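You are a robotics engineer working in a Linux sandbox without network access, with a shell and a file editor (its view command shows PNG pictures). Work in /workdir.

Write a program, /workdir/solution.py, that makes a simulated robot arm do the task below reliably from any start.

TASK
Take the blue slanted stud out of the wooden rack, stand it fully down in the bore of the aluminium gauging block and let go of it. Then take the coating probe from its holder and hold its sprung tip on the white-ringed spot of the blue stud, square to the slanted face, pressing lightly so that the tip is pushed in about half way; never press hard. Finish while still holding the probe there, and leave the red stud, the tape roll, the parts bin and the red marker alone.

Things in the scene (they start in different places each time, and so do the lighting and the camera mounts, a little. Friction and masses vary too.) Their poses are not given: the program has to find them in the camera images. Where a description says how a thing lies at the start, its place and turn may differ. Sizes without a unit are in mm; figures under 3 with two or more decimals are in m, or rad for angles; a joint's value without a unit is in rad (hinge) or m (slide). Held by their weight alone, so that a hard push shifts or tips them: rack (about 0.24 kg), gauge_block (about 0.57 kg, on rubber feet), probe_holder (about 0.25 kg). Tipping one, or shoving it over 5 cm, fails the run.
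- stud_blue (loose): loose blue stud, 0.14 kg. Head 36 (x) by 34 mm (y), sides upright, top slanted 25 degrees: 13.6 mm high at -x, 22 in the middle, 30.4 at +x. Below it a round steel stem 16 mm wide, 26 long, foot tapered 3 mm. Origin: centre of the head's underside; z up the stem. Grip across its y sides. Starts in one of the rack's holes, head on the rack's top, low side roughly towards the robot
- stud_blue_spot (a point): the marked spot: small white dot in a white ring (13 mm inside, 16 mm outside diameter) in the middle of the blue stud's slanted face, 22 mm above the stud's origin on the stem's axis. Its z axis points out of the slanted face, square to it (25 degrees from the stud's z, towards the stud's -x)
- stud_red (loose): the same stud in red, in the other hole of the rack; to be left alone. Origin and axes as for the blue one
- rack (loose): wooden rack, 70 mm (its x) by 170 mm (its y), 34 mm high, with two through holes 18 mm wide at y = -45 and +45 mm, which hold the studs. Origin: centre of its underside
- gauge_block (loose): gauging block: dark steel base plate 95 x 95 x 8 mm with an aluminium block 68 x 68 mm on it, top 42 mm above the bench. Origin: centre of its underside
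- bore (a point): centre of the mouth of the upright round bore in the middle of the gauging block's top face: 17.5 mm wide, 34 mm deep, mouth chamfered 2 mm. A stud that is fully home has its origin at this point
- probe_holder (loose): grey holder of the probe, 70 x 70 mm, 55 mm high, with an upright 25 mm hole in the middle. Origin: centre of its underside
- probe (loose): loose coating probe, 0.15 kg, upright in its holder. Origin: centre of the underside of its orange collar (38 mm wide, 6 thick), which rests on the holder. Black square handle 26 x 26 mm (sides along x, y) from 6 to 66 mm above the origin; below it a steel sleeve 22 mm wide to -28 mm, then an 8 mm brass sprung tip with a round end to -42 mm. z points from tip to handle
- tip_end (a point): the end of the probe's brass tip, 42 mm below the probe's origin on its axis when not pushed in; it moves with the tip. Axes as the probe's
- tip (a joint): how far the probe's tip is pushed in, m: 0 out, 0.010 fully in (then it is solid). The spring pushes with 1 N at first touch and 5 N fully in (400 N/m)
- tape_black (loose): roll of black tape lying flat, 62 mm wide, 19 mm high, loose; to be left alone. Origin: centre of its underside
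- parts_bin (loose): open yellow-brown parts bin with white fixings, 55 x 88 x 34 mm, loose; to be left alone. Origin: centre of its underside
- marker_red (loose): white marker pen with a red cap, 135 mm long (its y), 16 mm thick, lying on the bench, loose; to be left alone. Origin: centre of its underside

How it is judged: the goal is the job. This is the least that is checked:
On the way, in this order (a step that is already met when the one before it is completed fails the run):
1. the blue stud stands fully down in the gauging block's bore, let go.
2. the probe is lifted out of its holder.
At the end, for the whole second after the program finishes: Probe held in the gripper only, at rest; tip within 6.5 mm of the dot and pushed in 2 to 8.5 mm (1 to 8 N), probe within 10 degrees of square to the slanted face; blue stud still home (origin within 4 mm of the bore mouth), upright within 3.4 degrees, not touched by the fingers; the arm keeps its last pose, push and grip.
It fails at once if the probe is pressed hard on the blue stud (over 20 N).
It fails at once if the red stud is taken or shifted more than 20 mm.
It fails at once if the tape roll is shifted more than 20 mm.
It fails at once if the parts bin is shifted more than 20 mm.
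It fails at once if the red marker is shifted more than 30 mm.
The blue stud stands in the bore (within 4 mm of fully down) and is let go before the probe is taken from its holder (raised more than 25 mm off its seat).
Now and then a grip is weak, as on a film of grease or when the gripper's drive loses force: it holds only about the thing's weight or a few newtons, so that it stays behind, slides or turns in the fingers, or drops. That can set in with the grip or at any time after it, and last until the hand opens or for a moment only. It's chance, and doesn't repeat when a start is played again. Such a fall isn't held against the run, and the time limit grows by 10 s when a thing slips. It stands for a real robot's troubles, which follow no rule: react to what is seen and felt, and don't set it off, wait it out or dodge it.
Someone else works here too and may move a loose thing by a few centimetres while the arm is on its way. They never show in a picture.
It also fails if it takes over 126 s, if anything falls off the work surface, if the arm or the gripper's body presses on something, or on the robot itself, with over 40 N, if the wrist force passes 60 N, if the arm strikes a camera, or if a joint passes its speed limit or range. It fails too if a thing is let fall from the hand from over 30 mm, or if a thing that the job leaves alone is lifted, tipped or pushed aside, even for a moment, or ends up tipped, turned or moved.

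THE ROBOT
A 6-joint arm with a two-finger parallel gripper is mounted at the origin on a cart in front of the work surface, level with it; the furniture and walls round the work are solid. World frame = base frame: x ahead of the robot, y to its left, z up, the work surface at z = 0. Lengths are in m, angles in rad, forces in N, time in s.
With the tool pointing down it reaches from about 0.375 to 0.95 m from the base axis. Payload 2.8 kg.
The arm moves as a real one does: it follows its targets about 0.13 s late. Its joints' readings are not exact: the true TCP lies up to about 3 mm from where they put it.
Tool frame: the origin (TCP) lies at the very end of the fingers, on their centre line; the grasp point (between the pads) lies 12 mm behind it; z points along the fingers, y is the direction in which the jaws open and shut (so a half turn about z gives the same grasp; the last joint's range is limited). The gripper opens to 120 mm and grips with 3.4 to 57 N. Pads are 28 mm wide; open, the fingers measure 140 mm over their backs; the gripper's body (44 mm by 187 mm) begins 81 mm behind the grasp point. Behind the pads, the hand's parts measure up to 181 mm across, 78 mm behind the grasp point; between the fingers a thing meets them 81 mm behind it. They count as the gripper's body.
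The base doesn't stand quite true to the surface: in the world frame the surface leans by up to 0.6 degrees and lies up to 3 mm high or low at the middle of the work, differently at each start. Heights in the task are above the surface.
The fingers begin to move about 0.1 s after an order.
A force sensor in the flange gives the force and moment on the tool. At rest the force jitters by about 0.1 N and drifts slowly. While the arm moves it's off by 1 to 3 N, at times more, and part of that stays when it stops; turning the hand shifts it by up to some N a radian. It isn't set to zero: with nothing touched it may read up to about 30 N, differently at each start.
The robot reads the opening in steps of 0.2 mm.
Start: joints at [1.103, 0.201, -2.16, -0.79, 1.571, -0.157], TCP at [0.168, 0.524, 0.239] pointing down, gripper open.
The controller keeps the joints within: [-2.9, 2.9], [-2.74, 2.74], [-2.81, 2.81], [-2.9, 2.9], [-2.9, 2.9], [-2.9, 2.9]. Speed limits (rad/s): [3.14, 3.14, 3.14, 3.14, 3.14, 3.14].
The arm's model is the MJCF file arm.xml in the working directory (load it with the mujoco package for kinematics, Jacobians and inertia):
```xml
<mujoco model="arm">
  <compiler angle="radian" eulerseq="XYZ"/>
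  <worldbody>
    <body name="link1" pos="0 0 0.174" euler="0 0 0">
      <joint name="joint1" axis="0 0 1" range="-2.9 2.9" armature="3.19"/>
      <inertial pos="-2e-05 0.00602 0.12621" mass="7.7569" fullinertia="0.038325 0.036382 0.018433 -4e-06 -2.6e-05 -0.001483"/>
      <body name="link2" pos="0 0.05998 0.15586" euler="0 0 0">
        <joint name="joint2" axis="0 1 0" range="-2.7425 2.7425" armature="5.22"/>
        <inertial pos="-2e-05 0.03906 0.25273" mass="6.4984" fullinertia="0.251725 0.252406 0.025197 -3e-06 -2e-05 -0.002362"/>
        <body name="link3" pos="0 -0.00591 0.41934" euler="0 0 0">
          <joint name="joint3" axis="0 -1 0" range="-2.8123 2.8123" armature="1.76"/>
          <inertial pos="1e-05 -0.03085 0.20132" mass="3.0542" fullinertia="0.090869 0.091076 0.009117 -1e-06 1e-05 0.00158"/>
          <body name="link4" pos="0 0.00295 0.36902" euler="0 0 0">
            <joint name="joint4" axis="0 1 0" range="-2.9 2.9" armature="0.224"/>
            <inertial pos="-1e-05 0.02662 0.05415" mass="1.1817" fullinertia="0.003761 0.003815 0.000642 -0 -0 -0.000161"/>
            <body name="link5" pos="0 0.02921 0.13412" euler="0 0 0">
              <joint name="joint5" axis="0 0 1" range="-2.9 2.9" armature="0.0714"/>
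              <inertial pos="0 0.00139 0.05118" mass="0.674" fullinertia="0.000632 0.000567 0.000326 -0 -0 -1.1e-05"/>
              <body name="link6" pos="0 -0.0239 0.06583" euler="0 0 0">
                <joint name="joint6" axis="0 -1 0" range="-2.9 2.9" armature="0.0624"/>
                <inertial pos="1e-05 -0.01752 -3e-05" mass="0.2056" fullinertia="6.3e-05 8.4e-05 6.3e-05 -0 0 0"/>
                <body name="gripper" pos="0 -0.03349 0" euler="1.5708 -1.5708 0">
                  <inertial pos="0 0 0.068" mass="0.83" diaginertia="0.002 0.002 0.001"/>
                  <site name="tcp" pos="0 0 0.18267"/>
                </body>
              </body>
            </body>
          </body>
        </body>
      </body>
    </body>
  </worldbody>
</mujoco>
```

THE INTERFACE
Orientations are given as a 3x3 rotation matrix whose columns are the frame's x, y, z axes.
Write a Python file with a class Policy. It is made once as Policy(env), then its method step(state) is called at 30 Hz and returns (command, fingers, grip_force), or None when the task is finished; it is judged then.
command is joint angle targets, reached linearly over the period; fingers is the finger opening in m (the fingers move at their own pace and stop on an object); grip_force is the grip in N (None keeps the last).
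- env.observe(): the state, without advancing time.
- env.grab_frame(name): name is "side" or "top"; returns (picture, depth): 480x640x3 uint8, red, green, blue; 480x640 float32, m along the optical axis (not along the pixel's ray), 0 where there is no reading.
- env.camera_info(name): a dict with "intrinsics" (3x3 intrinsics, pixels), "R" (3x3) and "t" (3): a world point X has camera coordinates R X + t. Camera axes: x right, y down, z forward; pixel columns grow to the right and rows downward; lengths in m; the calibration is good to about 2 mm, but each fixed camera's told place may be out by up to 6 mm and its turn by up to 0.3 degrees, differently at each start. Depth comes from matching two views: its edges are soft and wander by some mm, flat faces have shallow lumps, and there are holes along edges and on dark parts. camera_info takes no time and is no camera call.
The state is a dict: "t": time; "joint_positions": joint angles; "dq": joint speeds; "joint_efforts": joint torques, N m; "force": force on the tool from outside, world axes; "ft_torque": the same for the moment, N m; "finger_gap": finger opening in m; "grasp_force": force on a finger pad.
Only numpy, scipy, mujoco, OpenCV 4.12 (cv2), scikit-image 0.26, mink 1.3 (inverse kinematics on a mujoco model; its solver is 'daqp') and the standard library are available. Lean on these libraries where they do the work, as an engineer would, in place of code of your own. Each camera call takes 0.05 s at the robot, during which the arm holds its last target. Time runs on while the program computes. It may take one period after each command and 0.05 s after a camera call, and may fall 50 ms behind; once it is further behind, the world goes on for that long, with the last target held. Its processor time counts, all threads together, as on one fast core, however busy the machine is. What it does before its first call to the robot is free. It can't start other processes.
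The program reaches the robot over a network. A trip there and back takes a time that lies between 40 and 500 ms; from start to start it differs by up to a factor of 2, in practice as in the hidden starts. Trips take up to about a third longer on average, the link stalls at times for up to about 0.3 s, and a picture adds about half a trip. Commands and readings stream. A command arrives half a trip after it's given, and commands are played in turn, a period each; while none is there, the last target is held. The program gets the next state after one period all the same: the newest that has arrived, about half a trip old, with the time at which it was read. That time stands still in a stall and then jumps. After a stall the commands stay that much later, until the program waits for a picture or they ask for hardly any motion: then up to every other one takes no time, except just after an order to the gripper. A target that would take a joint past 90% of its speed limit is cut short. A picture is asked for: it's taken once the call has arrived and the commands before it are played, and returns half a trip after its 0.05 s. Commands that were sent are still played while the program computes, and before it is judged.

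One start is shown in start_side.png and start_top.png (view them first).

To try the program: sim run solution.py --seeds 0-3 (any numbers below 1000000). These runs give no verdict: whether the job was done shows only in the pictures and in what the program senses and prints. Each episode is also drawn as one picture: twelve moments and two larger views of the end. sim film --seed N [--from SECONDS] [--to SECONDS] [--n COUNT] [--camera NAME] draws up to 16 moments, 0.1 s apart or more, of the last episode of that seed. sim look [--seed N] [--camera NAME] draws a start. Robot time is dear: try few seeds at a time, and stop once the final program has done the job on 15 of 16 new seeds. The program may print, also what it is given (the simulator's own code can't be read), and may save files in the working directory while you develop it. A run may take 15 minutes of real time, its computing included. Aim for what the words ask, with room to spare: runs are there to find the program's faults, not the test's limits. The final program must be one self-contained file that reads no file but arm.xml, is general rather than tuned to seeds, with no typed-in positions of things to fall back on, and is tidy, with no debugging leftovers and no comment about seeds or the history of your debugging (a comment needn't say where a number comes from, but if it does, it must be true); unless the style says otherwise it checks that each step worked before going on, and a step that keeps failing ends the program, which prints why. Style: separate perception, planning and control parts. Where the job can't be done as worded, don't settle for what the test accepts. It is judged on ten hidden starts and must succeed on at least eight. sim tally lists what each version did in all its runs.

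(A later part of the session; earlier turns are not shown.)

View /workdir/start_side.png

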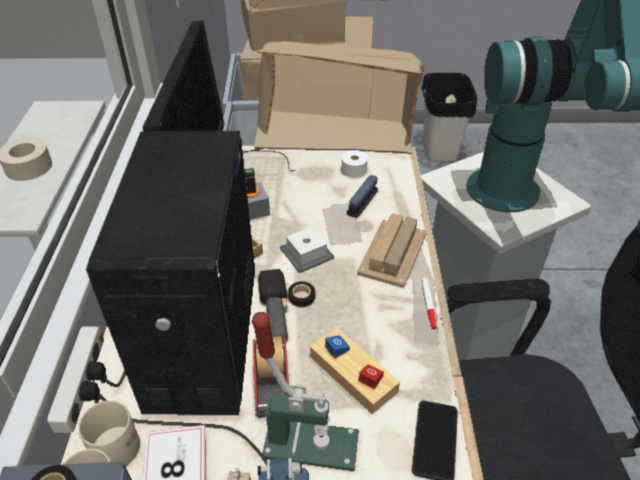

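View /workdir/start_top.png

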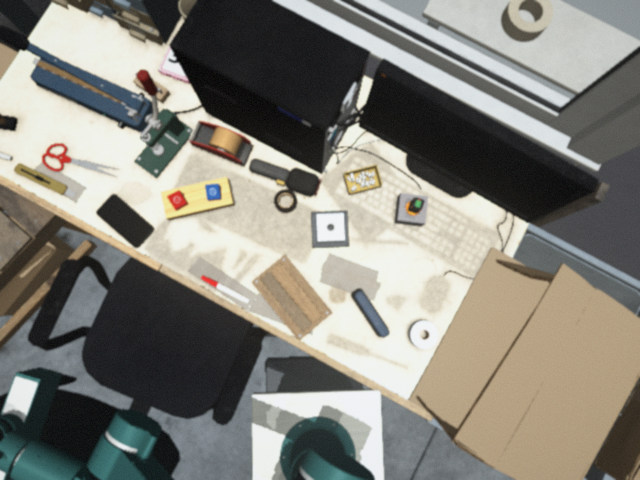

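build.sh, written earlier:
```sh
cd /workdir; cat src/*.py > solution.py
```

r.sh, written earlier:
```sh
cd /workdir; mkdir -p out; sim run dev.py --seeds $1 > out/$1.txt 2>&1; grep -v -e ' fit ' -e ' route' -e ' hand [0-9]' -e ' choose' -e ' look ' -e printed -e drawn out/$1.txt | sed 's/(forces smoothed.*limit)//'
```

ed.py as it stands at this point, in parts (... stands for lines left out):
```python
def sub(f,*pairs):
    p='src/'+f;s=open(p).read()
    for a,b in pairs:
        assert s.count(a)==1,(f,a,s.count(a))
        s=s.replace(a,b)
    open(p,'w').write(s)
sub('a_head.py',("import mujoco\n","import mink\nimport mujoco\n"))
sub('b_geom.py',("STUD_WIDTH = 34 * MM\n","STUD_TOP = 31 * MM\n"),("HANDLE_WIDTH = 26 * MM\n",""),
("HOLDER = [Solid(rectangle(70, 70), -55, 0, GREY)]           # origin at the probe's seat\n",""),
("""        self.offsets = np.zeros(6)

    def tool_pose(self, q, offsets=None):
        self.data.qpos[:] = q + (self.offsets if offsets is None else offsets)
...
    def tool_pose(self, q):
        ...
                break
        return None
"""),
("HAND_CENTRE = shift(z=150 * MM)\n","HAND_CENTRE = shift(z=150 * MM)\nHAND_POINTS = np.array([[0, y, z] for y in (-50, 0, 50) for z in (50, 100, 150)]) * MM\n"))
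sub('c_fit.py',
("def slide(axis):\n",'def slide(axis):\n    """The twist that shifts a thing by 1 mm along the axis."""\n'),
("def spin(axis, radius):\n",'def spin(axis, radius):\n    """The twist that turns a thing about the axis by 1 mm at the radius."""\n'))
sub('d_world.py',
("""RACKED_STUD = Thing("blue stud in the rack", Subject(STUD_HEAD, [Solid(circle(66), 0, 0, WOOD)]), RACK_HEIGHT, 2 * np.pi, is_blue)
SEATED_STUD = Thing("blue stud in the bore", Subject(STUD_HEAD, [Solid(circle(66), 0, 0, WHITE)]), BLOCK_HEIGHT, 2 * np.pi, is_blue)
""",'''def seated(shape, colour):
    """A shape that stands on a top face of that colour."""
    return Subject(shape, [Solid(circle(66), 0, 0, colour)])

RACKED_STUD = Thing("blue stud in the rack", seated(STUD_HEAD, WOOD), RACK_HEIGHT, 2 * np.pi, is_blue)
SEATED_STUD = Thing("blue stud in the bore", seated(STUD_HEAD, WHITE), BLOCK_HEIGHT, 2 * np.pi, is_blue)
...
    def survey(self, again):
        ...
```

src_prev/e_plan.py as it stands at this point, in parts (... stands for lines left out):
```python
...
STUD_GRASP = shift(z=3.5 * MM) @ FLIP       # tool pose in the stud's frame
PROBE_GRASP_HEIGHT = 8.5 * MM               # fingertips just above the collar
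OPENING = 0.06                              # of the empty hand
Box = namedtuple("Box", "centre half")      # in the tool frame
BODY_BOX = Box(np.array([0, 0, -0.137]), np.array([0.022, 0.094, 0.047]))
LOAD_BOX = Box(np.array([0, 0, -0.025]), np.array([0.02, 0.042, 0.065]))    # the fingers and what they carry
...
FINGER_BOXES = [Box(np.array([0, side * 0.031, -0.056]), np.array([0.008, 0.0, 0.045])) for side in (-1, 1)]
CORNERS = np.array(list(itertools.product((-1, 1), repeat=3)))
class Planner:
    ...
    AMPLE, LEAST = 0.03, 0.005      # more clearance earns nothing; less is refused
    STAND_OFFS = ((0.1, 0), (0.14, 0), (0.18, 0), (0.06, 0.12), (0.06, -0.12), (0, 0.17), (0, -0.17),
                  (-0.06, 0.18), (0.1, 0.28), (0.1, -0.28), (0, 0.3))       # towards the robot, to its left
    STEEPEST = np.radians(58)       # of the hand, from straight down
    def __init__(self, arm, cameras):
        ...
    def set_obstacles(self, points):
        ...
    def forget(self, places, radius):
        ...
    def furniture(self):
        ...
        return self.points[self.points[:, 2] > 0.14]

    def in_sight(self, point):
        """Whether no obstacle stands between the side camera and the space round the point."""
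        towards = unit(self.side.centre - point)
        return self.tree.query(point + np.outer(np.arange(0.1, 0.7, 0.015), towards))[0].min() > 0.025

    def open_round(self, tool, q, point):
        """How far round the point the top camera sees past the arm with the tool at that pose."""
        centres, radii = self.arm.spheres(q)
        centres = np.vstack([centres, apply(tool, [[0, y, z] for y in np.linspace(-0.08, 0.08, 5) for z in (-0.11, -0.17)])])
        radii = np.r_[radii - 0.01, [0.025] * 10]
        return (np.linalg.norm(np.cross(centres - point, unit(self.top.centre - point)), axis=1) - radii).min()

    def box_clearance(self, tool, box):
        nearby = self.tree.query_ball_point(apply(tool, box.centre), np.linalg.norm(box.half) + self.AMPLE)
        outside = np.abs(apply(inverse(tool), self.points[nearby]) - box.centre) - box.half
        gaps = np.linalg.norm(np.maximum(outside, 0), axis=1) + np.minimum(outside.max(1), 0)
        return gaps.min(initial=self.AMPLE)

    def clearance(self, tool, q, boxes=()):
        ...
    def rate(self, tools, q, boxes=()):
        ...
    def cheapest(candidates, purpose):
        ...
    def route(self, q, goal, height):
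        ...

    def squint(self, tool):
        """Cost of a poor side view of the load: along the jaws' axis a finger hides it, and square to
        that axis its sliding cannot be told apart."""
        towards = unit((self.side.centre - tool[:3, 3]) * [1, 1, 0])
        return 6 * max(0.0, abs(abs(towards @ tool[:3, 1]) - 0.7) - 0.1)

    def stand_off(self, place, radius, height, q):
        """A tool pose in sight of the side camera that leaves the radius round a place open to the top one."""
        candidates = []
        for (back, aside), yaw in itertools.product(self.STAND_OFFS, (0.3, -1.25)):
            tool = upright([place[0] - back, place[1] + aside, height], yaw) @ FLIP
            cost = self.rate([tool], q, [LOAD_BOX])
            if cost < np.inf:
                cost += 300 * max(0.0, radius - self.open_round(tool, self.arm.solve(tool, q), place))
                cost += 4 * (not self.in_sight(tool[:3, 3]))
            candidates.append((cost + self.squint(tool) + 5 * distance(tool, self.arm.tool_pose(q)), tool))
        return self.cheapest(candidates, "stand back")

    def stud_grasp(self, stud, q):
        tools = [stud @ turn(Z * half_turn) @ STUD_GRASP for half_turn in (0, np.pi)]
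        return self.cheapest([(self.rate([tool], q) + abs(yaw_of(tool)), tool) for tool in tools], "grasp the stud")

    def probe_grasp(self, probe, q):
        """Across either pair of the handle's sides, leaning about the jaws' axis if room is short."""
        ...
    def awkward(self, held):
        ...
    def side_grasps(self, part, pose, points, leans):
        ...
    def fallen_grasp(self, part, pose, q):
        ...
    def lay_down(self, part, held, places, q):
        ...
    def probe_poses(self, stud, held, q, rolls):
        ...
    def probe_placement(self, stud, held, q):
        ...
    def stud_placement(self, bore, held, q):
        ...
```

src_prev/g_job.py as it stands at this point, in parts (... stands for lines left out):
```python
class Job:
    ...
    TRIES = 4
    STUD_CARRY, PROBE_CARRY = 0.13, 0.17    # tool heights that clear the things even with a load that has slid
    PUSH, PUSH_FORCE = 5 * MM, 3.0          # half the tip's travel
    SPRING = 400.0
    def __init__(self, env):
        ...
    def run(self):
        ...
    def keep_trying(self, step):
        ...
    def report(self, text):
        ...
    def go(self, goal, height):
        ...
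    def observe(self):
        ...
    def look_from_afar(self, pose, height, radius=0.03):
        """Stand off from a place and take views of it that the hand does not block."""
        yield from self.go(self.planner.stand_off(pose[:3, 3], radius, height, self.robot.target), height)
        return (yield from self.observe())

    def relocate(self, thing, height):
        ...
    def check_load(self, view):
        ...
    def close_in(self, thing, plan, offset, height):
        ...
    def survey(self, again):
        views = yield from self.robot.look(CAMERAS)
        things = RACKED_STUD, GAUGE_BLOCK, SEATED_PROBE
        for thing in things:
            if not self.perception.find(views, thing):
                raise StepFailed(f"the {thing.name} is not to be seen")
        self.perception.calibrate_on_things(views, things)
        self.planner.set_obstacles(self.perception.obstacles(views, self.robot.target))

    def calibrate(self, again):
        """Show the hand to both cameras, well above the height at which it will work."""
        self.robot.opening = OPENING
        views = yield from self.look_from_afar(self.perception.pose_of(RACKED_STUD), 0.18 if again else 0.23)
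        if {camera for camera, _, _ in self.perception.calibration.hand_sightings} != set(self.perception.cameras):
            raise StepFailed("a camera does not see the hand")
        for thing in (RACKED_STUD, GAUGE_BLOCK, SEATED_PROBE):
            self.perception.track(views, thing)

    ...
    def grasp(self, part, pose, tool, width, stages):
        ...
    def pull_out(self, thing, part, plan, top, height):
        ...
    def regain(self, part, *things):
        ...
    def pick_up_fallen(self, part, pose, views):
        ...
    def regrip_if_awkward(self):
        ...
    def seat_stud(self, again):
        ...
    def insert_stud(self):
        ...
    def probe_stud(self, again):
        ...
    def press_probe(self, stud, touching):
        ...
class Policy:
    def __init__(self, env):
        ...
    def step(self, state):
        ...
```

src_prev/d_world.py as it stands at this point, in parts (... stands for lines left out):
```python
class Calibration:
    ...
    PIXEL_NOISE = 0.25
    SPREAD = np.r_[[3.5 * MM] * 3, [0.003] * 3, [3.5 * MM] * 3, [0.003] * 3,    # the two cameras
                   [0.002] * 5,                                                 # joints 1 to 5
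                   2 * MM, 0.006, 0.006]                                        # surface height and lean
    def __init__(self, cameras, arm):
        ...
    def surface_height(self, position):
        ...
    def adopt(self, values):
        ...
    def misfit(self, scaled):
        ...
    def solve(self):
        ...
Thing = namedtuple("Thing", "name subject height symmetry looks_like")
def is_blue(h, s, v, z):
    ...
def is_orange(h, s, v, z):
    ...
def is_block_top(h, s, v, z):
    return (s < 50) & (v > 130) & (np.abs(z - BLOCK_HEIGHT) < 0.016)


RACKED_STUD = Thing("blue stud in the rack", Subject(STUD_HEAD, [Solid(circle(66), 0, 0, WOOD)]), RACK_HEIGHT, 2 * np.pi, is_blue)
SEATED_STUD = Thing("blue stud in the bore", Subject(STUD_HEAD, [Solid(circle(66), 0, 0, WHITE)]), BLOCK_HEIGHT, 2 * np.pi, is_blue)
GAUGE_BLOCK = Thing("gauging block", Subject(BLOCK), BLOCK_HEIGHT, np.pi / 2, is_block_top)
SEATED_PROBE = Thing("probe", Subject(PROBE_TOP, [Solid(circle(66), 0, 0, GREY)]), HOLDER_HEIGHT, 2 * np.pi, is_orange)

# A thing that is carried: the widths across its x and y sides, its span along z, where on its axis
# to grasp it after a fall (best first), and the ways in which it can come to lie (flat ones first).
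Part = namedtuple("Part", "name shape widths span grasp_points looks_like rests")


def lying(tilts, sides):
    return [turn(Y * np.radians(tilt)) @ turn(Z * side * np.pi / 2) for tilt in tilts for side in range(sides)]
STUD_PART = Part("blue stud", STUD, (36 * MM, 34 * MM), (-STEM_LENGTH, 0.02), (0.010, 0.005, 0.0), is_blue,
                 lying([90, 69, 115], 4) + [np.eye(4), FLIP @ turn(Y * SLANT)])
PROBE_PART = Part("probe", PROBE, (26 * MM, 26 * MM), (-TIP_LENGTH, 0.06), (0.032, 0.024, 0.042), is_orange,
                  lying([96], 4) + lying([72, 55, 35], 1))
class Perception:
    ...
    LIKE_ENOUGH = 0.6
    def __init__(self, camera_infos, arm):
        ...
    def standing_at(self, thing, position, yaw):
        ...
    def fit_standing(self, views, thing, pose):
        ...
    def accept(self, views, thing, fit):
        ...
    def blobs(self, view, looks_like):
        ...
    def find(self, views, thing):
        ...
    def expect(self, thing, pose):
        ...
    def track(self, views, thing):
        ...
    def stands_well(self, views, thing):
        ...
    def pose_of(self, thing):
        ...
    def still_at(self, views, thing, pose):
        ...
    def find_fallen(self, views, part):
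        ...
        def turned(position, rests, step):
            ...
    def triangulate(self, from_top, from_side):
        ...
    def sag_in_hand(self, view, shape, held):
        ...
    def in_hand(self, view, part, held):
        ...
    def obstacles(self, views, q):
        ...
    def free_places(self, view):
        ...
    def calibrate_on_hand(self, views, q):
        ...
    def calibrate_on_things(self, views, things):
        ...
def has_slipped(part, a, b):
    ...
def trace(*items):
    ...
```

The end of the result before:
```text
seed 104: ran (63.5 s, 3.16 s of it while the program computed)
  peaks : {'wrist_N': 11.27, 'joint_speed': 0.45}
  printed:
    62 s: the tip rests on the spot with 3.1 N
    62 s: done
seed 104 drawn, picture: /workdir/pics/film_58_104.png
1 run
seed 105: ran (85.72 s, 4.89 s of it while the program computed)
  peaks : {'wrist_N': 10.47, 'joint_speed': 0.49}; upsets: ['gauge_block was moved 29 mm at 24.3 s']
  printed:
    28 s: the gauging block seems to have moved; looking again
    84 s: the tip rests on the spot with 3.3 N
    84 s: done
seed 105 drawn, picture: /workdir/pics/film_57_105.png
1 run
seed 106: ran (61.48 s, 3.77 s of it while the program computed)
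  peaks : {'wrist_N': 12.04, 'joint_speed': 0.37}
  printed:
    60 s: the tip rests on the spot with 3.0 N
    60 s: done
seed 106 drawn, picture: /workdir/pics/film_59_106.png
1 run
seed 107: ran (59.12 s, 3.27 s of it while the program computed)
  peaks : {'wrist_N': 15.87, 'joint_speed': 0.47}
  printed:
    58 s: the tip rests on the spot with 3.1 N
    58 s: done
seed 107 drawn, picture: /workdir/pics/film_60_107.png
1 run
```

```bash
cd /workdir; for s in 108 109 110 111; do sim run solution.py --seeds $s > fin/$s.txt 2>&1 & done; wait; cat fin/10[89].txt fin/11[01].txt | sed 's/(forces smoothed.*limit)//'
cat > ends.py <<'E'
import sys,glob,cv2,numpy as np
T=[]
for s in sys.argv[1:]:
    f=sorted(glob.glob(f'pics/film_*_{s}.png'))[-1];im=cv2.imread(f)
    a=cv2.resize(im[675+135:675+275,600+205:600+365],None,fx=3,fy=3,interpolation=cv2.INTER_CUBIC)
    cv2.putText(a,s,(5,25),0,.8,(0,255,255),2);T.append(a)
cv2.imwrite('pics/ends.png',np.vstack([np.hstack(T[i:i+4]) for i in range(0,len(T),4)]))
E
python ends.py $(seq 100 111)
```

View /workdir/pics/ends.png

```text
seed 108: ran (83.98 s, 5.05 s of it while the program computed)
  peaks : {'wrist_N': 15.0, 'joint_speed': 0.47}; upsets: ['gauge_block was moved 27 mm at 19.5 s']
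  printed:
    23 s: the gauging block seems to have moved; looking again
    51 s: the probe seems to have moved; looking again
    82 s: the tip rests on the spot with 2.7 N
    82 s: done
seed 108 drawn, picture: /workdir/pics/film_62_108.png
1 run
seed 109: ran (12.57 s, 1.52 s of it while the program computed)
  peaks : {'wrist_N': 0.72, 'joint_speed': 0.42}
  printed:
    6 s: a camera does not see the hand; trying again
    8 s: a camera does not see the hand; trying again
    10 s: a camera does not see the hand; trying again
    11 s: giving up: calibrate failed 4 times; the last time, a camera does not see the hand
seed 109 drawn, picture: /workdir/pics/film_61_109.png
1 run
seed 110: ran (14.57 s, 1.35 s of it while the program computed)
  peaks : {'wrist_N': 1.88, 'joint_speed': 0.4}
  printed:
    7 s: a camera does not see the hand; trying again
    10 s: a camera does not see the hand; trying again
    11 s: a camera does not see the hand; trying again
    13 s: giving up: calibrate failed 4 times; the last time, a camera does not see the hand
seed 110 drawn, picture: /workdir/pics/film_64_110.png
1 run
seed 111: ran (62.98 s, 3.49 s of it while the program computed)
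  peaks : {'wrist_N': 10.84, 'joint_speed': 0.47}
  printed:
    61 s: the tip rests on the spot with 2.9 N
    61 s: done
seed 111 drawn, picture: /workdir/pics/film_63_111.png
1 run
```

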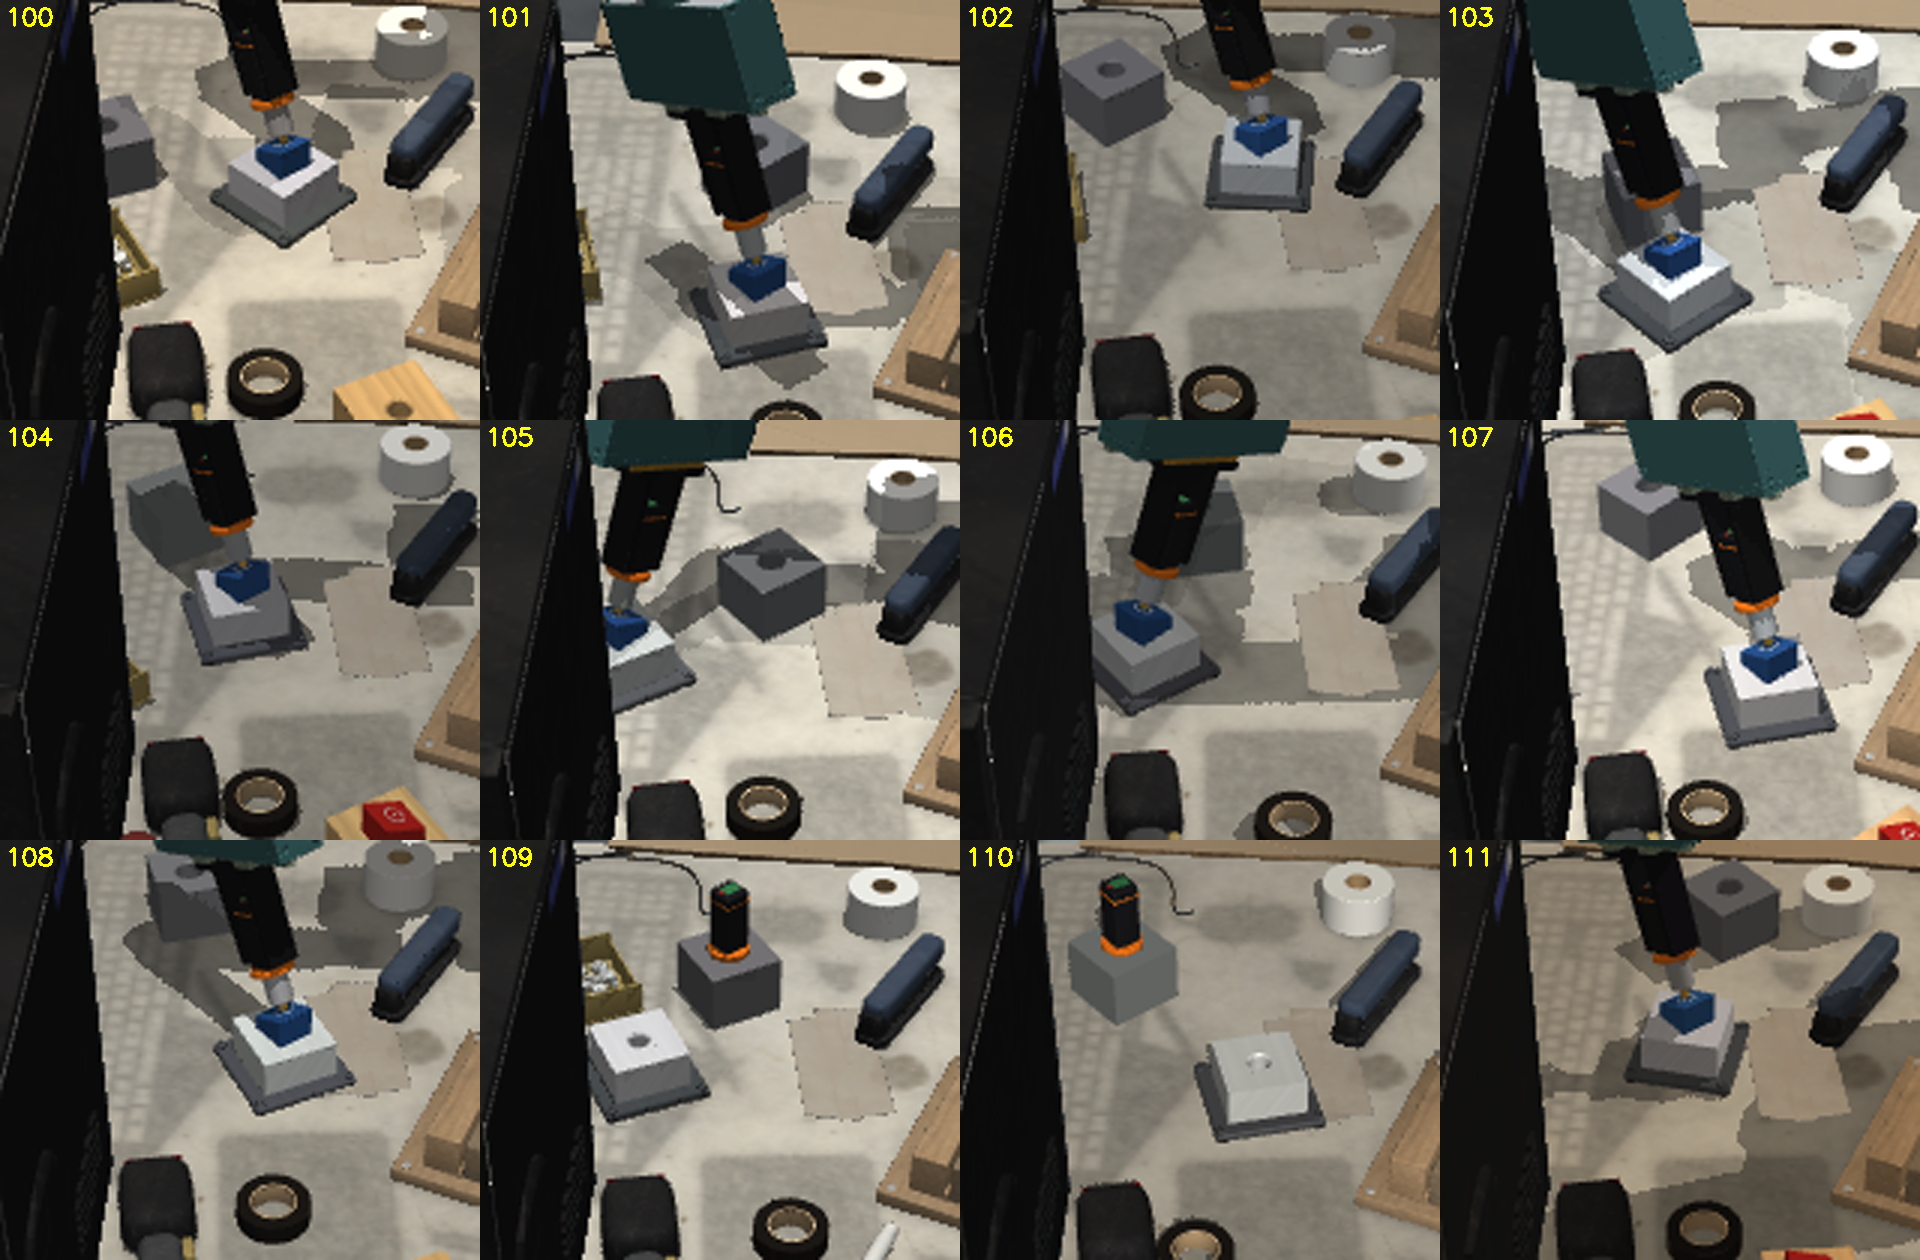

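```bash
cd /workdir; sh r.sh 109 >/dev/null & sh r.sh 110 >/dev/null; wait; cat out/109.txt out/110.txt; cat sh.py dev.py; grep -h " hand [0-9]" out/[0-9].txt out/1[0-7].txt out/2?.txt 2>/dev/null| head -0; for f in out/*.txt; do echo $f $(grep " hand [0-9]" $f | head -2 | awk '{print $2,$3}'); done
```

View /workdir/pics/film_61_109.png

```text
seed 109: ran (12.34 s, 1.65 s of it while the program computed)
  peaks (forces smoothed over 0.04 s; joint_speed as a share of its limit): {'wrist_N': 0.73, 'joint_speed': 0.42}
  printed:
        look 0.72
        choose stand back 2.85 22
        route 30.0 1
        look 5.72
        hand 0.74 0.57 [ 0.  -1.2  0. ]
        hand 0.81 1.0 [ 0.3 -1.4  1.2]
    6 s: a camera does not see the hand; trying again
        choose stand back 1.13 22
        route 30.0 1
        look 8.38
        hand 0.76 0.57 [ 0.3 -0.1  0.1]
        hand 0.85 1.0 [ 0.1  0.1 -0.2]
    8 s: a camera does not see the hand; trying again
        choose stand back 0.88 22
        route 30.0 1
        look 9.6
        hand 0.77 0.57 [0.3 0.1 0. ]
        hand 0.85 1.0 [ 0.1  0.1 -0.2]
    10 s: a camera does not see the hand; trying again
        choose stand back 0.88 22
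        route 30.0 1
        look 10.79
        hand 0.75 0.57 [-0.3 -0.5 -0. ]
        hand 0.85 1.0 [ 0.   0.1 -0.1]
    11 s: giving up: calibrate failed 4 times; the last time, a camera does not see the hand
    log 40_1008
seed 109 drawn, picture: /workdir/pics/film_66_109.png
1 run
seed 110: ran (14.48 s, 1.38 s of it while the program computed)
  peaks (forces smoothed over 0.04 s; joint_speed as a share of its limit): {'wrist_N': 1.89, 'joint_speed': 0.4}
  printed:
        look 1.27
        choose stand back 2.94 22
        route 30.0 1
        look 6.92
        hand 0.77 0.6 [-2.9 -3.  -0.5]
        hand 0.87 1.0 [-3.5 -1.8  3.6]
    7 s: a camera does not see the hand; trying again
        choose stand back 1.08 22
        route 30.0 1
        look 9.94
        hand 0.78 0.59 [ 0.8 -1.6  0.1]
        hand 0.86 1.0 [ 0. -0.  0.]
    10 s: a camera does not see the hand; trying again
        choose stand back 0.77 22
        route 30.0 1
        look 11.38
        hand 0.78 0.59 [ 0.7 -1.6  0.1]
        hand 0.86 1.0 [ 0. -0. -0.]
    11 s: a camera does not see the hand; trying again
        choose stand back 0.77 22
        route 30.0 1
        look 12.93
        hand 0.78 0.59 [ 0.7 -1.6  0.1]
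        hand 0.86 1.0 [ 0. -0. -0.]
    13 s: giving up: calibrate failed 4 times; the last time, a camera does not see the hand
    log 41_1173
seed 110 drawn, picture: /workdir/pics/film_65_110.png
1 run
from debug import *
import pickle,sys
def load(k):
    L=pickle.load(open(f'logs/{k}.pkl','rb'));arm=Arm();P=Perception(L['info'],arm)
    def views(i):
        names,frames,st,vals,mid=L['shots'][i];P.calibration.middle=mid;P.calibration.adopt(vals)
        C=dict(zip(('top','side'),P.cameras));return [View(C[n],f[0],f[1] if f[1].dtype!='u2' else np.float32(f[1])/5000,arm.tool_pose(st['joint_positions']),st['finger_gap']) for n,f in zip(names,frames)]
    return L,P,views
if __name__=="__main__":
    L,P,views=load(sys.argv[1]);T=[];s=float(sys.argv[3]) if len(sys.argv)>3 else 4
    for i in eval(sys.argv[2]):
        for v in views(i):
            uv=v.camera.project(v.hand[:3,3]);M=np.array([[s,0,230-s*uv[0]],[0,s,200-s*uv[1]]])
            im=cv2.warpAffine(v.picture,M,(460,460),flags=cv2.INTER_CUBIC);cv2.putText(im,f"{i} t={L['shots'][i][2]['t']:.1f}",(5,20),0,.6,(255,0,255),2);T.append(im)
    while len(T)%4:T.append(T[0]*0)
    cv2.imwrite('pics/Z.png',np.vstack([np.hstack(T[i:i+4]) for i in range(0,len(T),4)])[...,::-1])
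import sys,os,pickle,traceback,time
sys.path.insert(0,'/workdir')
import numpy as np
import debug as S
LOG={'ticks':[],'shots':[]}
S.record=lambda names,frames,st:len(LOG['shots'])<20 and LOG['shots'].append((names,[(p,(d*5000).astype('u2')) for p,d in frames],st,P.job.perception.calibration.values.copy(),P.job.perception.calibration.middle.copy()))
class Policy(S.Policy):
    def __init__(s,env):
        global P;P=s
        LOG['ticks'].clear();LOG['shots'].clear()
        super().__init__(env);LOG['info']=[env.camera_info(c) for c in('top','side')]
    def step(s,st):
        try:r=super().step(st)
        except Exception: print(traceback.format_exc());r=None
        w=bool(s.job.robot.load) and st['grasp_force']<18
        if w!=getattr(s,'w',False):print('WEAK' if w else 'weak over',st['t'],st['grasp_force'],st['finger_gap'])
        s.w=w
        if r is None:
            os.makedirs('/workdir/logs',exist_ok=True);k=f"{len(os.listdir('/workdir/logs'))}_{int(st['t']*100)}";pickle.dump(LOG,open(f'/workdir/logs/{k}.pkl','wb'));print('log',k)
        else:LOG['ticks'].append((st,r))
        return r
out/1-4.txt 0.81 0.92 0.84 1.0
out/109.txt 0.74 0.57 0.81 1.0
out/110.txt 0.77 0.6 0.87 1.0
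out/12.txt 0.77 0.74 0.84 1.0
out/14.txt 0.81 0.77 0.87 1.0
out/17.txt 0.79 0.79 0.87 1.0
out/2-7.txt 0.78 0.86 0.85 1.0
out/20-21.txt 0.81 0.61 0.87 1.0
out/22-23.txt 0.73 0.96 0.75 1.0
out/22-24.txt 0.74 0.96 0.75 1.0
out/25-26.txt 0.84 0.96 0.81 1.0
out/25-27.txt 0.85 0.96 0.8 1.0
out/27-28.txt 0.86 0.94 0.84 1.0
out/8-17.txt 0.72 0.94 0.76 1.0
out/8.txt 0.76 0.84 0.77 1.0
```

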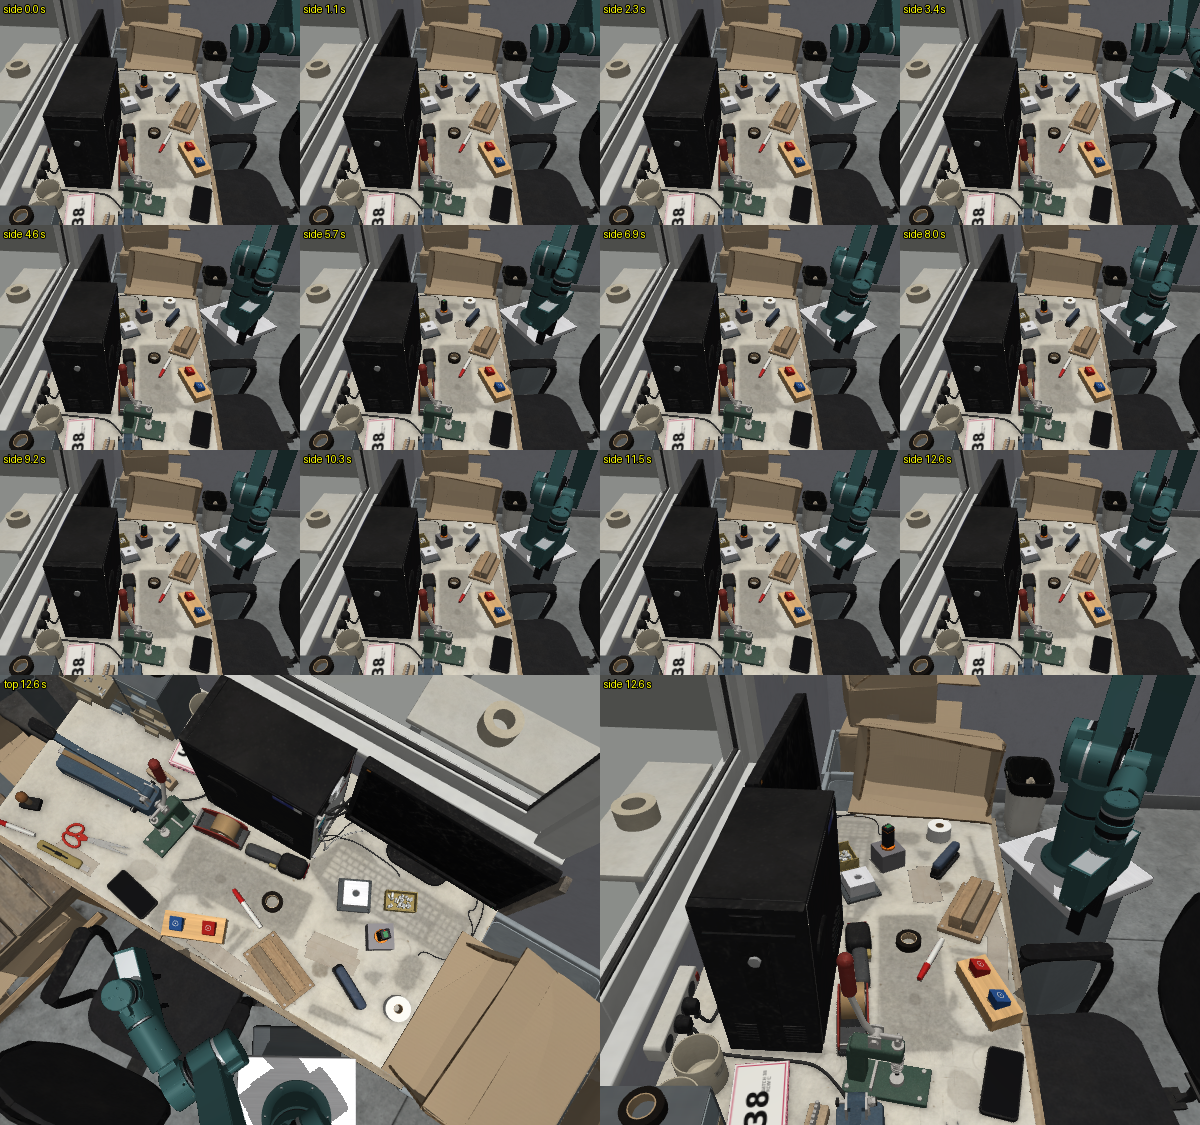

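```bash
cd /workdir && cat > ed3.py <<'E'
exec(open('ed.py').read().split("sub('a_head")[0])
s=open('src/e_plan.py').read()
a=s.index("    def open_round(");b=s.index("    def box_clearance")
s=s[:a]+'''    def open_round(self, point, q, tool=None):
        """How far round the point the top camera sees past the arm and, if its pose is given, the hand."""
        centres, radii = self.arm.spheres(q)
        radii = radii - 0.01
        if tool is not None:
            body = apply(tool, [[0, y, z] for y in np.linspace(-0.08, 0.08, 5) for z in (-0.11, -0.17)])
            centres, radii = np.vstack([centres, body]), np.r_[radii, [0.025] * len(body)]
        return (np.linalg.norm(np.cross(centres - point, unit(self.top.centre - point)), axis=1) - radii).min()

'''+s[b:]
a=s.index("    def stand_off(");b=s.index("    def stud_grasp")
s=s[:a]+'''    def shade(self, tool, q):
        """Cost of a poor top view of the hand: the forearm may hide an end of its body."""
        ends = apply(tool, [[0, y, -0.18] for y in (-0.08, 0.08)])
        return 150 * sum(max(0.0, 0.02 - self.open_round(end, q)) for end in ends)

    def stand_off(self, place, radius, height, q, loaded):
        """A tool pose that leaves the radius round a place open to the top camera, and that shows the
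        load to the side camera or the empty hand to both."""
        candidates = []
        for (back, aside), yaw in itertools.product(self.STAND_OFFS, (0.3, -1.25)):
            tool = upright([place[0] - back, place[1] + aside, height], yaw) @ FLIP
            cost = self.rate([tool], q, [LOAD_BOX])
            if cost < np.inf:
                there = self.arm.solve(tool, q)
                cost += 300 * max(0.0, radius - self.open_round(place, there, tool))
                cost += 4 * (not self.in_sight(tool[:3, 3]))
                cost += self.squint(tool) if loaded else self.shade(tool, there)
            candidates.append((cost + 5 * distance(tool, self.arm.tool_pose(q)), tool))
        return self.cheapest(candidates, "stand back")

'''+s[b:]
open('src/e_plan.py','w').write(s)
sub('g_job.py',("""        yield from self.go(self.planner.stand_off(pose[:3, 3], radius, height, self.robot.target), height)
""","""        tool = self.planner.stand_off(pose[:3, 3], radius, height, self.robot.target, bool(self.robot.load))
        yield from self.go(tool, height)
"""),
('''well above the height at which it will work."""
        self.robot.opening = OPENING
        views = yield from self.look_from_afar(self.perception.pose_of(RACKED_STUD), 0.18 if again else 0.23)
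        if {camera for camera, _, _ in self.perception.calibration.hand_sightings} != set(self.perception.cameras):
            raise StepFailed("a camera does not see the hand")
        for thing in (RACKED_STUD, GAUGE_BLOCK, SEATED_PROBE):
            self.perception.track(views, thing)
''','''well above one thing after another until both have seen it."""
        perception = self.perception
        self.robot.opening = OPENING
        for place in AT_START:
            views = yield from self.look_from_afar(perception.pose_of(place), 0.18 if again else 0.23)
            if {camera for camera, _, _ in perception.calibration.hand_sightings} == set(perception.cameras):
                break
        else:
            raise StepFailed("a camera does not see the hand")
        for thing in AT_START:
            perception.track(views, thing)
'''),
("""        things = RACKED_STUD, GAUGE_BLOCK, SEATED_PROBE
        for thing in things:
            if not self.perception.find""","""        for thing in AT_START:
            if not self.perception.find"""),
("calibrate_on_things(views, things)","calibrate_on_things(views, AT_START)"))
sub('d_world.py',("HOLDER_HEIGHT, 2 * np.pi, is_orange)\n","HOLDER_HEIGHT, 2 * np.pi, is_orange)\nAT_START = RACKED_STUD, GAUGE_BLOCK, SEATED_PROBE\n"))
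E
python ed3.py && sh build.sh && cat > t12.py <<'E'
import os,debug
debug.trace=lambda *a:None
from sh import *
seen=set()
for k in sorted(os.listdir('logs'),key=lambda k:int(k.split('_')[0])):
    try:L,P,views=load(k[:-4])
    except Exception as e: print(k,e);continue
    key=tuple(np.round(L['info'][0]['t'],4))
    if key in seen or len(L['shots'])<2:continue
    seen.add(key);v=views(0);q0=L['shots'][0][2]['joint_positions']
    ok=[P.find(v,t) for t in AT_START];pl=Planner(P.arm,P.cameras);pl.set_obstacles(P.obstacles(v,q0))
    st=P.pose_of(RACKED_STUD)[:3,3];tool=pl.stand_off(st,.03,.23,q0,False);q=P.arm.solve(tool,q0)
    w=views(1)[0];q1=L['shots'][1][2]['joint_positions'];f=sight(w,Subject(HAND,place='hand'),w.hand,.015)
    print(k,ok,st[:2].round(2),'old',(w.hand[:2,3]-st[:2]).round(2),round(yaw_of(w.hand),1),'shade %.1f seen %.2f'%(pl.shade(w.hand@FLIP,q1),f.in_sight),'| new',(tool[:2,3]-st[:2]).round(2),round(yaw_of(tool),1),'shade %.1f'%pl.shade(tool,q))
E
python t12.py
```

```text
Traceback (most recent call last):
  File "/workdir/t12.py", line 5, in <module>
    for k in sorted(os.listdir('logs'),key=lambda k:int(k.split('_')[0])):
             ~~~~~~^^^^^^^^^^^^^^^^^^^^^^^^^^^^^^^^^^^^^^^^^^^^^^^^^^^^^^
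  File "/workdir/t12.py", line 5, in <lambda>
    for k in sorted(os.listdir('logs'),key=lambda k:int(k.split('_')[0])):
                                                    ~~~^^^^^^^^^^^^^^^^^
ValueError: invalid literal for int() with base 10: '2.pkl'
```

```bash
cd /workdir && sed -i "s/sorted(os.listdir('logs'),key=lambda k:int(k.split('_')\[0\]))/sorted(k for k in os.listdir('logs') if '_' in k)/" t12.py && python t12.py
```

```text
10_5653.pkl [np.True_, np.True_, np.True_] [0.56 0.25] old [-0.11 -0.  ] 0.4 shade 0.1 seen 0.92 | new [0.06 0.18] 0.3 shade 0.1
11_5209.pkl [np.True_, np.True_, np.True_] [0.5  0.32] old [-0.11 -0.  ] 0.4 shade 1.1 seen 0.94 | new [-0.1  -0.28] 0.3 shade 0.0
12_6174.pkl [np.True_, np.True_, np.True_] [0.58 0.16] old [-0.11  0.  ] 0.4 shade 0.0 seen 0.92 | new [-0.18  0.  ] 0.3 shade 0.0
13_5870.pkl [np.True_, np.True_, np.True_] [0.49 0.28] old [-0.1  0. ] 0.4 shade 0.8 seen 0.95 | new [0.06 0.18] 0.3 shade 0.9
14_6778.pkl [np.True_, np.True_, np.True_] [0.56 0.29] old [-0.11  0.  ] 0.4 shade 0.2 seen 0.91 | new [0.06 0.18] 0.3 shade 0.1
15_3966.pkl [np.True_, np.True_, np.True_] [0.6  0.22] old [-0.11  0.  ] 0.4 shade 0.0 seen 0.90 | new [-0.18  0.  ] 0.3 shade 0.0
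16_2909.pkl [np.True_, np.True_, np.True_] [0.6  0.32] old [-0.1 -0. ] 0.4 shade 0.0 seen 0.87 | new [0.   0.17] 0.3 shade 0.3
17_5639.pkl [np.True_, np.True_, np.True_] [0.53 0.31] old [-0.11 -0.  ] 0.4 shade 1.1 seen 0.90 | new [-0.1  -0.28] 0.3 shade 0.0
18_6226.pkl [np.True_, np.True_, np.True_] [0.61 0.26] old [-0.11 -0.  ] 0.4 shade 0.0 seen 0.89 | new [0.06 0.18] 0.3 shade 0.0
19_6722.pkl [np.True_, np.True_, np.True_] [0.6 0.3] old [-0.11 -0.  ] 0.4 shade 0.1 seen 0.90 | new [0.06 0.18] 0.3 shade 0.0
20_7080.pkl [np.True_, np.True_, np.True_] [0.63 0.19] old [-0.11  0.  ] 0.4 shade 0.0 seen 0.90 | new [-0.18  0.  ] 0.3 shade 0.0
25_3244.pkl [np.True_, np.True_, np.True_] [0.52 0.31] old [-0.18  0.  ] -1.3 shade 7.6 seen 0.61 | new [-0.1  -0.28] 0.3 shade 0.0
26_4470.pkl [np.True_, np.True_, np.True_] [0.61 0.26] old [-0.14 -0.  ] 0.3 shade 0.3 seen 0.95 | new [-0.14  0.  ] 0.3 shade 0.3
27_3002.pkl [np.True_, np.True_, np.True_] [0.54 0.18] old [-0.06  0.12] 0.3 shade 0.2 seen 0.91 | new [-0.18  0.  ] 0.3 shade 0.0
28_3087.pkl [np.True_, np.True_, np.True_] [0.58 0.31] old [-0.14  0.  ] 0.3 shade 1.2 seen 0.96 | new [0.06 0.18] 0.3 shade 0.2
29_4076.pkl [np.True_, np.True_, np.True_] [0.54 0.27] old [-0.14 -0.01] 0.3 shade 1.2 seen 0.98 | new [0.06 0.18] 0.3 shade 0.5
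30_6319.pkl [np.True_, np.True_, np.True_] [0.6  0.26] old [-0.18 -0.  ] 0.3 shade 0.8 seen 0.96 | new [0.   0.17] 0.3 shade 0.3
31_8159.pkl [np.True_, np.True_, np.True_] [0.64 0.22] old [-0.18  0.  ] 0.3 shade 0.0 seen 0.96 | new [-0.18  0.  ] 0.3 shade 0.0
32_8183.pkl [np.True_, np.True_, np.True_] [0.64 0.19] old [-0.18  0.  ] 0.3 shade 0.0 seen 0.94 | new [-0.18  0.  ] 0.3 shade 0.0
36_7607.pkl [np.True_, np.True_, np.True_] [0.62 0.24] old [-0.18 -0.  ] 0.3 shade 0.0 seen 0.93 | new [-0.18  0.  ] 0.3 shade 0.0
40_1008.pkl [np.True_, np.True_, np.True_] [0.5  0.33] old [-0.18  0.01] -1.3 shade 7.6 seen 0.57 | new [-0.1  -0.28] 0.3 shade 0.0
41_1173.pkl [np.True_, np.True_, np.True_] [0.52 0.32] old [-0.17 -0.  ] -1.3 shade 8.0 seen 0.60 | new [0.06 0.18] 0.3 shade 0.6
5_5925.pkl [np.True_, np.True_, np.True_] [0.51 0.25] old [-0.11 -0.  ] 0.4 shade 0.6 seen 0.97 | new [-0.14  0.  ] 0.3 shade 1.2
6_5556.pkl [np.True_, np.True_, np.True_] [0.63 0.31] old [-0.11  0.  ] 0.4 shade 0.0 seen 0.88 | new [0.   0.17] 0.3 shade 0.0
7_6545.pkl [np.True_, np.True_, np.True_] [0.59 0.22] old [-0.11 -0.  ] 0.4 shade 0.0 seen 0.89 | new [-0.14  0.  ] 0.3 shade 0.0
8_6689.pkl [np.True_, np.True_, np.True_] [0.66 0.22] old [-0.11 -0.  ] 0.4 shade 0.0 seen 0.86 | new [-0.18  0.  ] 0.3 shade 0.0
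9_6038.pkl [np.True_, np.True_, np.True_] [0.57 0.19] old [-0.11 -0.  ] 0.4 shade 0.0 seen 0.91 | new [-0.18  0.  ] 0.3 shade 0.0
```

```bash
cd /workdir && cat > ed4.py <<'E'
exec(open('ed.py').read().split("sub('a_head")[0])
sub('e_plan.py',("150 * sum(max(0.0, 0.02 - self.open_round(end, q))","200 * sum(max(0.0, -self.open_round(end, q))"),
("cost += self.squint(tool) if loaded else self.shade(tool, there)","cost += self.squint(tool) + (0.0 if loaded else self.shade(tool, there))"))
E
python ed4.py && sh build.sh && python t12.py | sed 's/\[np.*True_\]//'; awk 'length>120' solution.py; md5sum solution.py
for s in 109 110; do sim run solution.py --seeds $s > fin/r$s.txt 2>&1 & done; wait; cat fin/r1*.txt | sed 's/(forces smoothed.*limit)//'
```

```text
10_5653.pkl  [0.56 0.25] old [-0.11 -0.  ] 0.4 shade 0.0 seen 0.92 | new [-0.14  0.  ] 0.3 shade 0.0
11_5209.pkl  [0.5  0.32] old [-0.11 -0.  ] 0.4 shade 0.0 seen 0.94 | new [-0.14  0.  ] 0.3 shade 0.0
12_6174.pkl  [0.58 0.16] old [-0.11  0.  ] 0.4 shade 0.0 seen 0.92 | new [-0.06  0.12] 0.3 shade 0.0
13_5870.pkl  [0.49 0.28] old [-0.1  0. ] 0.4 shade 0.0 seen 0.95 | new [-0.14  0.  ] 0.3 shade 0.0
14_6778.pkl  [0.56 0.29] old [-0.11  0.  ] 0.4 shade 0.0 seen 0.91 | new [-0.14  0.  ] 0.3 shade 0.0
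15_3966.pkl  [0.6  0.22] old [-0.11  0.  ] 0.4 shade 0.0 seen 0.90 | new [-0.18  0.  ] 0.3 shade 0.0
16_2909.pkl  [0.6  0.32] old [-0.1 -0. ] 0.4 shade 0.0 seen 0.87 | new [-0.18  0.  ] 0.3 shade 0.0
17_5639.pkl  [0.53 0.31] old [-0.11 -0.  ] 0.4 shade 0.0 seen 0.90 | new [-0.1  -0.28] 0.3 shade 0.0
18_6226.pkl  [0.61 0.26] old [-0.11 -0.  ] 0.4 shade 0.0 seen 0.89 | new [-0.18  0.  ] 0.3 shade 0.0
19_6722.pkl  [0.6 0.3] old [-0.11 -0.  ] 0.4 shade 0.0 seen 0.90 | new [-0.18  0.  ] 0.3 shade 0.0
20_7080.pkl  [0.63 0.19] old [-0.11  0.  ] 0.4 shade 0.0 seen 0.90 | new [-0.18  0.  ] 0.3 shade 0.0
25_3244.pkl  [0.52 0.31] old [-0.18  0.  ] -1.3 shade 6.1 seen 0.61 | new [-0.14  0.  ] 0.3 shade 0.0
26_4470.pkl  [0.61 0.26] old [-0.14 -0.  ] 0.3 shade 0.0 seen 0.95 | new [-0.14  0.  ] 0.3 shade 0.0
27_3002.pkl  [0.54 0.18] old [-0.06  0.12] 0.3 shade 0.0 seen 0.91 | new [-0.06  0.12] 0.3 shade 0.0
28_3087.pkl  [0.58 0.31] old [-0.14  0.  ] 0.3 shade 0.0 seen 0.96 | new [-0.14  0.  ] 0.3 shade 0.0
29_4076.pkl  [0.54 0.27] old [-0.14 -0.01] 0.3 shade 0.0 seen 0.98 | new [-0.14  0.  ] 0.3 shade 0.0
30_6319.pkl  [0.6  0.26] old [-0.18 -0.  ] 0.3 shade 0.0 seen 0.96 | new [-0.18  0.  ] 0.3 shade 0.0
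31_8159.pkl  [0.64 0.22] old [-0.18  0.  ] 0.3 shade 0.0 seen 0.96 | new [-0.18  0.  ] 0.3 shade 0.0
32_8183.pkl  [0.64 0.19] old [-0.18  0.  ] 0.3 shade 0.0 seen 0.94 | new [-0.18  0.  ] 0.3 shade 0.0
36_7607.pkl  [0.62 0.24] old [-0.18 -0.  ] 0.3 shade 0.0 seen 0.93 | new [-0.18  0.  ] 0.3 shade 0.0
40_1008.pkl  [0.5  0.33] old [-0.18  0.01] -1.3 shade 6.1 seen 0.57 | new [-0.14  0.  ] 0.3 shade 0.0
41_1173.pkl  [0.52 0.32] old [-0.17 -0.  ] -1.3 shade 6.7 seen 0.60 | new [-0.1  -0.28] 0.3 shade 0.0
5_5925.pkl  [0.51 0.25] old [-0.11 -0.  ] 0.4 shade 0.0 seen 0.97 | new [-0.14  0.  ] 0.3 shade 0.0
6_5556.pkl  [0.63 0.31] old [-0.11  0.  ] 0.4 shade 0.0 seen 0.88 | new [-0.18  0.  ] 0.3 shade 0.0
7_6545.pkl  [0.59 0.22] old [-0.11 -0.  ] 0.4 shade 0.0 seen 0.89 | new [-0.14  0.  ] 0.3 shade 0.0
8_6689.pkl  [0.66 0.22] old [-0.11 -0.  ] 0.4 shade 0.0 seen 0.86 | new [-0.18  0.  ] 0.3 shade 0.0
9_6038.pkl  [0.57 0.19] old [-0.11 -0.  ] 0.4 shade 0.0 seen 0.91 | new [-0.14  0.  ] 0.3 shade 0.0
1bf1bad5bedc8b733ff0a02ea3947353  solution.py
seed 109: ran (64.23 s, 4.27 s of it while the program computed)
  peaks : {'wrist_N': 10.92, 'joint_speed': 0.42}
  printed:
    54 s: the probe has slipped in the fingers
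    63 s: the tip rests on the spot with 3.0 N
    63 s: done
seed 109 drawn, picture: /workdir/pics/film_67_109.png
1 run
seed 110: ran (67.81 s, 3.63 s of it while the program computed)
  peaks : {'wrist_N': 19.07, 'joint_speed': 0.42}
  printed:
    66 s: the tip rests on the spot with 2.5 N
    66 s: done
seed 110 drawn, picture: /workdir/pics/film_68_110.png
1 run
```

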